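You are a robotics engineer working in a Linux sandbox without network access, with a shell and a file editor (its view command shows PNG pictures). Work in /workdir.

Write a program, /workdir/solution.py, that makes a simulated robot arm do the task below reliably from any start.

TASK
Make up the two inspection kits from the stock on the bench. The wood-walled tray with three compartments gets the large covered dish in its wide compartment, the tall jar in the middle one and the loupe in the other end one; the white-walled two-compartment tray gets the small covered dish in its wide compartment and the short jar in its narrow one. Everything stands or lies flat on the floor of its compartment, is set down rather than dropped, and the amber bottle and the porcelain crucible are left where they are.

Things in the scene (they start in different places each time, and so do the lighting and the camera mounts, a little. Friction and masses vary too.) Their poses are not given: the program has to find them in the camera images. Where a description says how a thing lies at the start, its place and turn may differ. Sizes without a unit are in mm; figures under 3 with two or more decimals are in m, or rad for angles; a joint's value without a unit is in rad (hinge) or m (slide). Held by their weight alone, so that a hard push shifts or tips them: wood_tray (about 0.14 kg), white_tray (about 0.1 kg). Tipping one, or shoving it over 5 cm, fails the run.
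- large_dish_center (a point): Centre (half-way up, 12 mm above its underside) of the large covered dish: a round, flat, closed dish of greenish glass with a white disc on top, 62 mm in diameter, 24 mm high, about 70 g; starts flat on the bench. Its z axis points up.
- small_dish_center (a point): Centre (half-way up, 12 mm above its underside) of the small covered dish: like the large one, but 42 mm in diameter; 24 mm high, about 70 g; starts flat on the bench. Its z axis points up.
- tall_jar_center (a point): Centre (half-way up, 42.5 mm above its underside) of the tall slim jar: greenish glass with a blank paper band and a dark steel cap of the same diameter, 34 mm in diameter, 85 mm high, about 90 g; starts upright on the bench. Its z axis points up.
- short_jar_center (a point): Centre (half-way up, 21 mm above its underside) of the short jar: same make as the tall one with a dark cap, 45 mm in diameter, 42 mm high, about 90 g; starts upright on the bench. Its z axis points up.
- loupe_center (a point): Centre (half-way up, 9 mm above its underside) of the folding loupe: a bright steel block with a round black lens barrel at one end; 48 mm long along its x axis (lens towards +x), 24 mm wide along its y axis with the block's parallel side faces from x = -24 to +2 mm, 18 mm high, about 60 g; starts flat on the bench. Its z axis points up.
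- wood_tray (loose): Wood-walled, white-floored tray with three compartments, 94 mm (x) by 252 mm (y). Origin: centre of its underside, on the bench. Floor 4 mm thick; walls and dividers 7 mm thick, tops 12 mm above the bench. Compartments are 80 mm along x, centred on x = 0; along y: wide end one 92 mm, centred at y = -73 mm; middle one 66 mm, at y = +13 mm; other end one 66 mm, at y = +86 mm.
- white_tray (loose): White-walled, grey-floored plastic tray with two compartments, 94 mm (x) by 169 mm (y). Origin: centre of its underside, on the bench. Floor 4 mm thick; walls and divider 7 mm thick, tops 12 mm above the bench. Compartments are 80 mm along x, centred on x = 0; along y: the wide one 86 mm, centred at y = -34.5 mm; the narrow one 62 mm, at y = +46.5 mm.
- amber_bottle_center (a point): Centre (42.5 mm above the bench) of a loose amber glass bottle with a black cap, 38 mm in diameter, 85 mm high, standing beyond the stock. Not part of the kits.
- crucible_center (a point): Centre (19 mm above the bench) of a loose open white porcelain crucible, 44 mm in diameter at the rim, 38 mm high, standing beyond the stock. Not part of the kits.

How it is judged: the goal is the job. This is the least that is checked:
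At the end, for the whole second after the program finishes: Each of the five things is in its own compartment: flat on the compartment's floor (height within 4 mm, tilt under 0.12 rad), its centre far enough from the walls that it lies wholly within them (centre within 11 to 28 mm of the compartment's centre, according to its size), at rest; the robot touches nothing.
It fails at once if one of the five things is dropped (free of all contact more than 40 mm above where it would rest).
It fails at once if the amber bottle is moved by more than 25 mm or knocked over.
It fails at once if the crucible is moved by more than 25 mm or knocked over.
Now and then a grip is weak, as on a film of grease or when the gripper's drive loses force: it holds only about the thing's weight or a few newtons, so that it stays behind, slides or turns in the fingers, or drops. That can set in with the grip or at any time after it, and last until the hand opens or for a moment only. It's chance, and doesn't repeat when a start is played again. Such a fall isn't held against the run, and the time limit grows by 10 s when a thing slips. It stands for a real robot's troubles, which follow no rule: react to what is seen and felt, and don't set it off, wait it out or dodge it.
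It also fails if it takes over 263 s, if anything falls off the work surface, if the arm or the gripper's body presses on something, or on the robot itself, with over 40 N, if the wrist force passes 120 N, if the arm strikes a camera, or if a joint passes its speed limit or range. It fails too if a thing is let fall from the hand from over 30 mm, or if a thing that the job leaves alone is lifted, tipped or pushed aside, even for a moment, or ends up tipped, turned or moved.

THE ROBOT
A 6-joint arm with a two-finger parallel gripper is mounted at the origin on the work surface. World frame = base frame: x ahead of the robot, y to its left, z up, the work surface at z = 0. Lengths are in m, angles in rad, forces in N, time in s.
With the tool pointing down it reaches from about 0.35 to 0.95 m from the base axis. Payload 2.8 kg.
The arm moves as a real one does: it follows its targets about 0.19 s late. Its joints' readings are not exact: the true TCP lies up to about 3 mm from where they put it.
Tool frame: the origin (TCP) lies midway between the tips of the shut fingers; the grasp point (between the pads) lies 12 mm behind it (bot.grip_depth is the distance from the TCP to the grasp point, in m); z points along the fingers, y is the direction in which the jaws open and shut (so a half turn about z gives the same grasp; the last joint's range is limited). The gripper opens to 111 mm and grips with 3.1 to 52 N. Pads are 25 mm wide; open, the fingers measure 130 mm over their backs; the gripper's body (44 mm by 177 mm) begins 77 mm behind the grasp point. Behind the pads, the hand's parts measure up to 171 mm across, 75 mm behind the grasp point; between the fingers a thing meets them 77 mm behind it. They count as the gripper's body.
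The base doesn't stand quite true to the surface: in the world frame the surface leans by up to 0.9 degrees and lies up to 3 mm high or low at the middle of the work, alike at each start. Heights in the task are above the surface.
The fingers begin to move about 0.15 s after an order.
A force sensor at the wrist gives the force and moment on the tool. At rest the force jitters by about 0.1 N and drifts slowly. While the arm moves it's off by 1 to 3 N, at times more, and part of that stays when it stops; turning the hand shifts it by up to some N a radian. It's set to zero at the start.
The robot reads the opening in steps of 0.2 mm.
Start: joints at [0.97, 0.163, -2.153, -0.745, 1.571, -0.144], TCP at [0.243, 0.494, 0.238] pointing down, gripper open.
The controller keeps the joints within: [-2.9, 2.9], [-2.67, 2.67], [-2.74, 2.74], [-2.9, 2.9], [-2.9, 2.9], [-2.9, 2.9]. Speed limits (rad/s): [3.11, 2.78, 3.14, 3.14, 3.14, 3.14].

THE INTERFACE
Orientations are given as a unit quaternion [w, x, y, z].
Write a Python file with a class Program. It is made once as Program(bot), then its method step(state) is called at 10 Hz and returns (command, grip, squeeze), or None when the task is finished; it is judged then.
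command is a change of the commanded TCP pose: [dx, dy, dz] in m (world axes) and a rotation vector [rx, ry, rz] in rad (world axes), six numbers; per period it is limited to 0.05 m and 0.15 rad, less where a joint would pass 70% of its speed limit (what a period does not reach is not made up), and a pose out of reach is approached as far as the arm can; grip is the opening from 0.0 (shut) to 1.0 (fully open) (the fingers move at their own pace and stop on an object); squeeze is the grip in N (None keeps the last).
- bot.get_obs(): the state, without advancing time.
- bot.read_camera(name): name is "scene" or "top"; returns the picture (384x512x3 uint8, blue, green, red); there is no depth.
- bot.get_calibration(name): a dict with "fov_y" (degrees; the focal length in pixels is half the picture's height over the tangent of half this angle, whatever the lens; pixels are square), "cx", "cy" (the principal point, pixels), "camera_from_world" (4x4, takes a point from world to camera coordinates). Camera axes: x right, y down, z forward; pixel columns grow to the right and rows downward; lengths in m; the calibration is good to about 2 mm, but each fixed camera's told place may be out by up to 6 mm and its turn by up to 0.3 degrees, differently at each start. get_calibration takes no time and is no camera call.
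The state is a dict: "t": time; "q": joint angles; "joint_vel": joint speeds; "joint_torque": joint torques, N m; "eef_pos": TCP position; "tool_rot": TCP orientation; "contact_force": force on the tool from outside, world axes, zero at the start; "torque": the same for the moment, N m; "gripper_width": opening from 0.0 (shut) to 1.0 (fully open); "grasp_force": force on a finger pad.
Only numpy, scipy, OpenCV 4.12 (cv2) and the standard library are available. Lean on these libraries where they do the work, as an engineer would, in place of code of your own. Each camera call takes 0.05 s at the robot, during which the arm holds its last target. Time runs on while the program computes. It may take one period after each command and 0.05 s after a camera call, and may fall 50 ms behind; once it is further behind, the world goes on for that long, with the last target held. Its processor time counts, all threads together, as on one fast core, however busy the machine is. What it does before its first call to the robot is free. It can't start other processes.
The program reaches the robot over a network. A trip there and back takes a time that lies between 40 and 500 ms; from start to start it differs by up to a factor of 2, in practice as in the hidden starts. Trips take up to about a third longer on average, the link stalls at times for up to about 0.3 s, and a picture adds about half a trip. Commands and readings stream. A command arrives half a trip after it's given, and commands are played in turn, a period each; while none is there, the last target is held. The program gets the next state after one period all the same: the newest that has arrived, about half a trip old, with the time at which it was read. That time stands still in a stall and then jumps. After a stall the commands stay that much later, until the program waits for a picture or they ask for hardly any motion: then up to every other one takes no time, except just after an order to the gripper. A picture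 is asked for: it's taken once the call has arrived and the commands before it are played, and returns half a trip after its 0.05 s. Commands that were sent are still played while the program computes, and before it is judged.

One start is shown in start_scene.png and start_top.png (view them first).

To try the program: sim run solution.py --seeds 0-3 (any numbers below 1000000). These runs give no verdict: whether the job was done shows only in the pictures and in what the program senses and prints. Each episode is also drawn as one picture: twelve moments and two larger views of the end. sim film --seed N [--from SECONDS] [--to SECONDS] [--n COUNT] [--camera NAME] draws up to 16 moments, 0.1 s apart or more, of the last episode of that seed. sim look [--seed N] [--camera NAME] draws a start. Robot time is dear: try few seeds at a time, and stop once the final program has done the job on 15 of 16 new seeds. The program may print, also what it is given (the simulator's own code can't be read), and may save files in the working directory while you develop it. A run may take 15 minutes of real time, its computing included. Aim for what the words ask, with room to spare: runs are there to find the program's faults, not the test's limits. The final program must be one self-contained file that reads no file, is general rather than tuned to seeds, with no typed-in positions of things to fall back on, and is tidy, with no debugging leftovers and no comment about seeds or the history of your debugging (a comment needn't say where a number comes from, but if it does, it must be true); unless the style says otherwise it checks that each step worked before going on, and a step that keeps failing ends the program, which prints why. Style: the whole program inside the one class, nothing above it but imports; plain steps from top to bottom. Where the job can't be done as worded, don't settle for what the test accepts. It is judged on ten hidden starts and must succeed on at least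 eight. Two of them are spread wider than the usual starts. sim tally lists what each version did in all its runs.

View /workdir/start_scene.png

View /workdir/start_top.png

```bash
cd /workdir; ls -la; sim --help; sim run --help; sim look --help; sim film --help; nproc; python3 -c "import cv2,scipy,numpy;print(cv2.__version__,scipy.__version__,numpy.__version__)"
```

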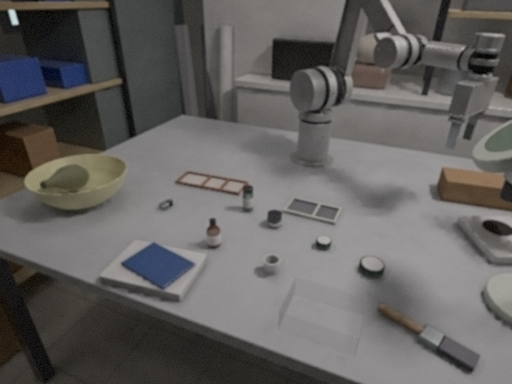

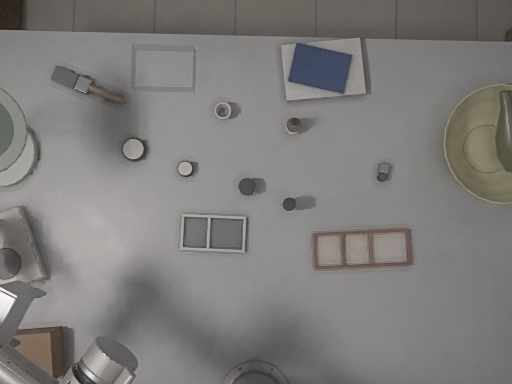

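```text
total 480
drwxr-xr-x  3 agent agent   4096 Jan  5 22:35 .
drwxr-xr-x 23 root  root    4096 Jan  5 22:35 ..
drwxr-xr-x  2 agent agent   4096 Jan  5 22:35 pics
-rw-r--r--  1 agent agent 250530 Jan  1  1970 start_scene.png
-rw-r--r--  1 agent agent 224237 Jan  1  1970 start_top.png
usage: sim [-h] {run,look,film,tally} ...

positional arguments:
  {run,look,film,tally}

options:
  -h, --help            show this help message and exit
usage: sim run [-h] [--seeds SEEDS] [--film] program

positional arguments:
  program

options:
  -h, --help     show this help message and exit
  --seeds SEEDS
  --film
usage: sim look [-h] [--seed SEED] [--camera CAMERA]

options:
  -h, --help       show this help message and exit
  --seed SEED
  --camera CAMERA
usage: sim film [-h] [--seed SEED] [--from START] [--to STOP] [--n N]
                [--camera CAMERA]

options:
  -h, --help       show this help message and exit
  --seed SEED
  --from START
  --to STOP
  --n N
  --camera CAMERA
4
4.12.0 1.16.1 2.3.5
```

```bash
cd /workdir; for s in 0 1 2 3; do time sim look --seed $s; done; sim look --seed 4 --camera top; ls -la pics; sim tally
```

```text
picture: /workdir/pics/look_1.png
picture: /workdir/pics/look_2.png
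picture: /workdir/pics/look_3.png
picture: /workdir/pics/look_4.png
picture: /workdir/pics/look_5.png
total 1220
drwxr-xr-x 2 agent agent   4096 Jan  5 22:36 .
drwxr-xr-x 3 agent agent   4096 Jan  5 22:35 ..
-rw-r--r-- 1 agent agent 247825 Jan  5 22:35 look_1.png
-rw-r--r-- 1 agent agent 250645 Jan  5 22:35 look_2.png
-rw-r--r-- 1 agent agent 250798 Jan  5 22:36 look_3.png
-rw-r--r-- 1 agent agent 246055 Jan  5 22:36 look_4.png
-rw-r--r-- 1 agent agent 229806 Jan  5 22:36 look_5.png
no runs yet

real	0m1.282s
user	0m0.022s
sys	0m0.004s

real	0m1.084s
user	0m0.020s
sys	0m0.008s

real	0m1.081s
user	0m0.026s
sys	0m0.000s

real	0m1.134s
user	0m0.022s
sys	0m0.007s
```

```bash
cd /workdir; mkdir -p d; for s in $(seq 0 39); do for c in top scene; do p=$(sim look --seed $s --camera $c | awk '{print $2}'); mv $p d/look_${c}_$s.png; done; done; ls d | wc -l
cat > mont.py <<E
import cv2,numpy as np,sys
def mont(ims,n):
    while len(ims)%n: ims.append(ims[0]*0)
    return np.vstack([np.hstack(ims[i:i+n]) for i in range(0,len(ims),n)])
if __name__=='__main__':
  for c in ('top','scene'):
    cv2.imwrite(f'm_{c}.png',mont([cv2.imread(f'd/look_{c}_{s}.png') for s in range(12)],3))
E
python3 mont.py
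```

View /workdir/m_top.png

View /workdir/m_scene.png

```text
80
```

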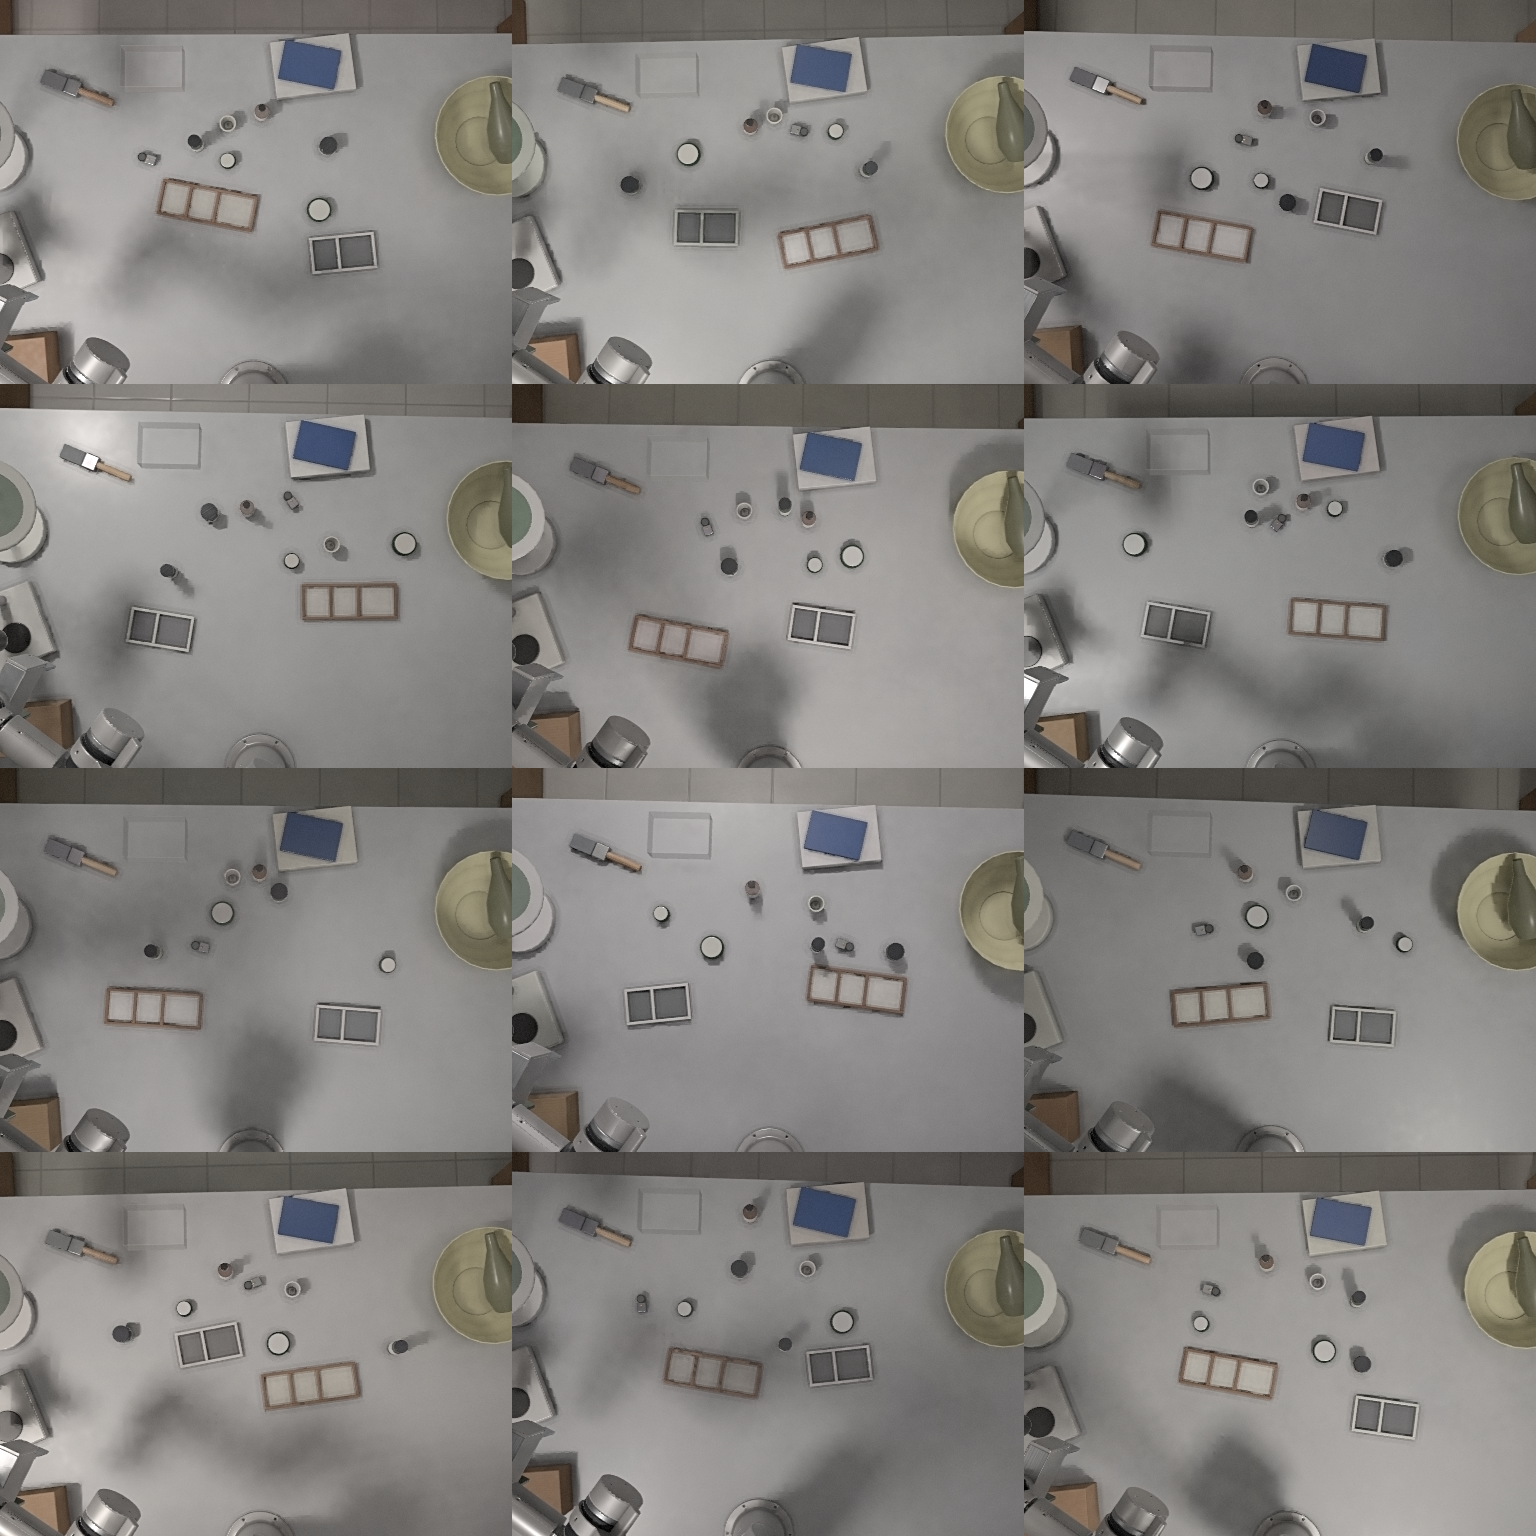

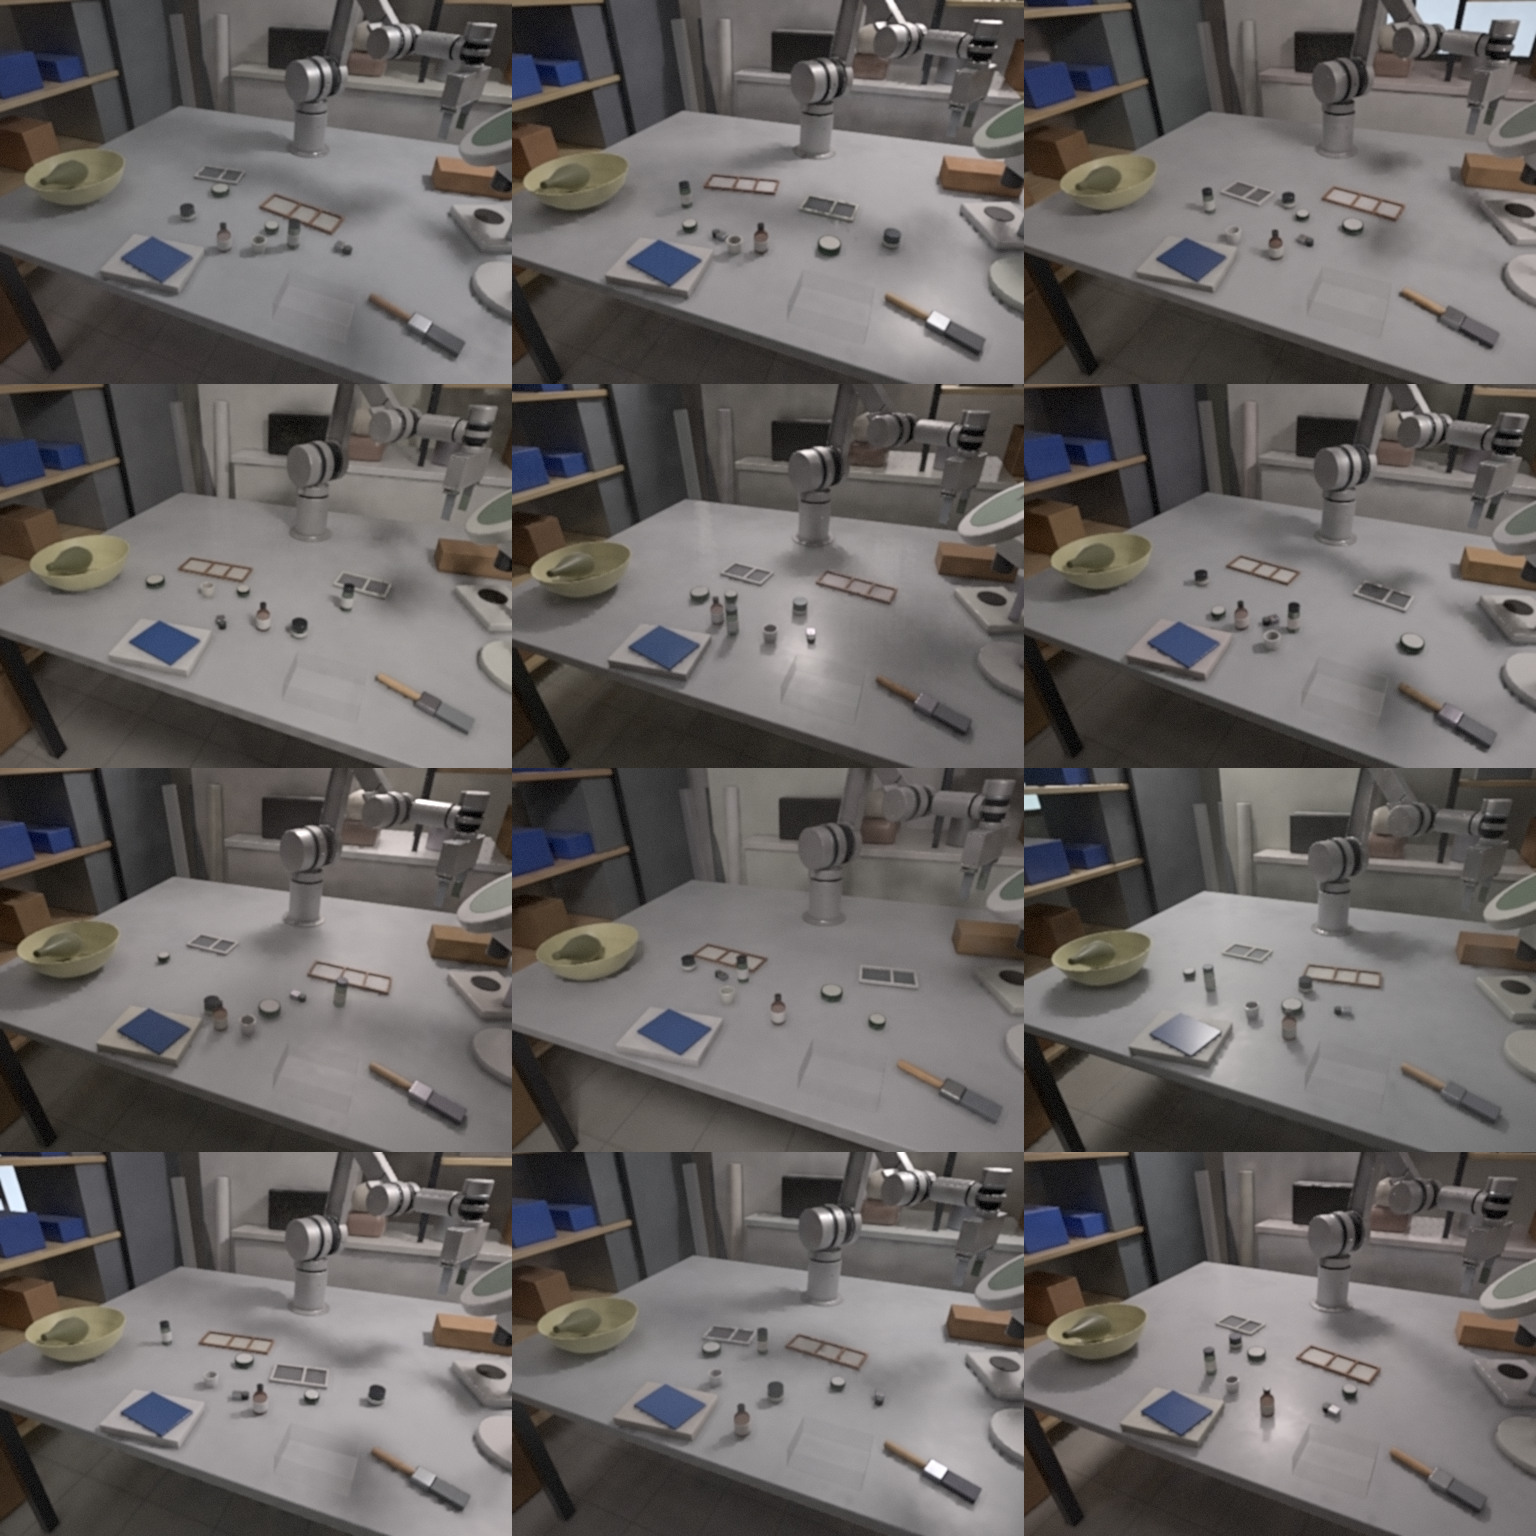

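```bash
cd /workdir; cat > probe.py <<E
import numpy as np, pickle
class Program:
    def __init__(s,bot):
        s.bot=bot; s.g=s.run(); s.log=[]
    def step(s,st):
        s.st=st; s.log.append(st)
        return next(s.g,None)
    def run(s):
        b=s.bot
        d={c:b.get_calibration(c) for c in ('top','scene')}
        print(d, b.grip_depth, s.st)
        for c in ('top','scene'):
            d['im_'+c]=[]
            for i in range(3):
                d['im_'+c].append(b.read_camera(c)); print(b.get_obs()['t'])
        yield np.zeros(6),1.0,10
        import glob
        pickle.dump(d,open('d/cap_%.6f.pkl'%d['top']['camera_from_world'][0][3],'wb'))
E
sim run probe.py --seeds 0-2; ls d/*.pkl
python3 -c "
import cv2
from mont import mont
cv2.imwrite('z.png',mont([cv2.resize(cv2.imread(f'd/look_top_{s}.png')[80:280,100:420],None,fx=3,fy=3,interpolation=cv2.INTER_CUBIC) for s in (0,3,4,5,6,7)],2))"
```

View /workdir/z.png

```text
seed 0: ran (5.33 s)
  peaks (forces smoothed over 0.04 s; joint_speed as a share of its limit): {'wrist_N': 0.02, 'joint_speed': 0.0}
  printed:
    {'top': {'fov_y': 40.48590365725235, 'cx': 260.3283734911632, 'cy': 192.48439170961953, 'camera_from_world': array([[-0.007363  , -0.99996679, -0.00349363, -0.01548947],
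           [-0.99846718,  0.00754352, -0.05483048,  0.52975367],
           [ 0.05485501,  0.00308456, -0.99848957,  1.34407874],
           [ 0.        ,  0.        ,  0.        ,  1.        ]])}, 'scene': {'fov_y': 56.91076823917687, 'cx': 261.271206239948, 'cy': 197.7268924931736, 'camera_from_world': array([[-0.37836875,  0.92552585,  0.01545913,  0.19724238],
           [ 0.47982116,  0.21038519, -0.85176859, -0.20197801],
           [-0.79158622, -0.314865  , -0.52369007,  1.54113555],
           [ 0.        ,  0.        ,  0.        ,  1.        ]])}} 0.0115 {'t': 0.0, 'q': array([ 0.96957648,  0.1630659 , -2.15377509, -0.74448178,  1.57080121,
           -0.14447465]), 'joint_vel': array([ 1.76876868e-03, -9.17778816e-04, -3.35969781e-03, -1.46129273e-03,
           -2.71861191e-03,  8.72582485e-05]), 'joint_torque': array([-1.95402232e-01, -2.28543232e+01,  2.23613611e+01, -4.36635500e+00,
           -3.97844057e-03,  1.59475217e-03]), 'eef_pos': array([0.24236066, 0.49324407, 0.23786794]), 'tool_rot': array([ 3.11080696e-04,  8.48831079e-01,  5.28663587e-01, -7.16854638e-04]), 'contact_force': array([0., 0., 0.]), 'torque': array([-8.48443154e-05, -1.19378662e-03,  7.22133944e-04]), 'grasp_force': 0.0, 'gripper_width': 0.9998377793799567}
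    0.4083
    1.0
    1.675
    2.2583
    2.9333
    3.4833
seed 1: ran (5.13 s)
  peaks (forces smoothed over 0.04 s; joint_speed as a share of its limit): {'wrist_N': 0.02, 'joint_speed': 0.0}
  printed:
    {'top': {'fov_y': 40.48590365725235, 'cx': 260.3283734911632, 'cy': 192.48439170961953, 'camera_from_world': array([[-0.02019385, -0.9997658 , -0.00778103,  0.00650777],
           [-0.99778331,  0.02064617, -0.06326295,  0.5251238 ],
           [ 0.06340878,  0.00648626, -0.99796656,  1.36177674],
           [ 0.        ,  0.        ,  0.        ,  1.        ]])}, 'scene': {'fov_y': 56.91076823917687, 'cx': 261.271206239948, 'cy': 197.7268924931736, 'camera_from_world': array([[-0.35009603,  0.93658852,  0.01532033,  0.17551127],
           [ 0.47027938,  0.18988779, -0.86184681, -0.20559746],
           [-0.81010498, -0.29452432, -0.50693723,  1.52556928],
           [ 0.        ,  0.        ,  0.        ,  1.        ]])}} 0.0115 {'t': 0.0, 'q': array([ 0.96961126,  0.16309777, -2.15382359, -0.7445164 ,  1.57081103,
           -0.14438266]), 'joint_vel': array([-0.00046005,  0.00065338, -0.00288433, -0.00025403,  0.00348349,
            0.00289951]), 'joint_torque': array([-1.94526759e-01, -2.28596172e+01,  2.23633592e+01, -4.36575545e+00,
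            4.82772418e-04,  3.73942034e-03]), 'eef_pos': array([0.2423322 , 0.49324005, 0.23783508]), 'tool_rot': array([ 3.15800391e-04,  8.48846189e-01,  5.28639292e-01, -7.39762782e-04]), 'contact_force': array([0., 0., 0.]), 'torque': array([0.01383667, 0.00922391, 0.00521381]), 'grasp_force': 0.0, 'gripper_width': 0.9998377793799567}
    0.4
    0.9
    1.6083
    2.1833
    2.7583
    3.3833
seed 2: ran (6.57 s)
  peaks (forces smoothed over 0.04 s; joint_speed as a share of its limit): {'wrist_N': 0.02, 'joint_speed': 0.0}
  printed:
    {'top': {'fov_y': 40.48590365725235, 'cx': 260.3283734911632, 'cy': 192.48439170961953, 'camera_from_world': array([[ 0.01475173, -0.99974614,  0.01703085, -0.0266705 ],
           [-0.99808265, -0.01574688, -0.0598587 ,  0.53206589],
           [ 0.06011169, -0.01611518, -0.99806156,  1.36794383],
           [ 0.        ,  0.        ,  0.        ,  1.        ]])}, 'scene': {'fov_y': 56.91076823917687, 'cx': 261.271206239948, 'cy': 197.7268924931736, 'camera_from_world': array([[-0.37972069,  0.9250109 , -0.01292409,  0.21858329],
           [ 0.48055244,  0.18529251, -0.85716745, -0.2135942 ],
           [-0.7904945 , -0.33169492, -0.51487565,  1.54972393],
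           [ 0.        ,  0.        ,  0.        ,  1.        ]])}} 0.0115 {'t': 0.0, 'q': array([ 0.96965807,  0.16309896, -2.15380122, -0.74448502,  1.57077319,
           -0.14435476]), 'joint_vel': array([-0.00086197, -0.00135893,  0.00191754,  0.001043  ,  0.00192177,
           -0.00228267]), 'joint_torque': array([-1.95387729e-01, -2.28631759e+01,  2.23612033e+01, -4.36643548e+00,
           -3.61211514e-03, -2.92821662e-03]), 'eef_pos': array([0.24231813, 0.49324904, 0.23783822]), 'tool_rot': array([ 3.35203734e-04,  8.48841179e-01,  5.28647329e-01, -7.36834364e-04]), 'contact_force': array([0., 0., 0.]), 'torque': array([-0.00021241,  0.00201017,  0.00151585]), 'grasp_force': 0.0, 'gripper_width': 0.9998377793799567}
    0.5583
    1.3667
    2.1667
    3.0417
    3.7833
    4.6667
seed 0 drawn, picture: /workdir/pics/film_3_0.png
seed 1 drawn, picture: /workdir/pics/film_3_1.png
seed 2 drawn, picture: /workdir/pics/film_3_2.png
3 run
d/cap_-0.015489.pkl
d/cap_-0.026670.pkl
d/cap_0.006508.pkl
```

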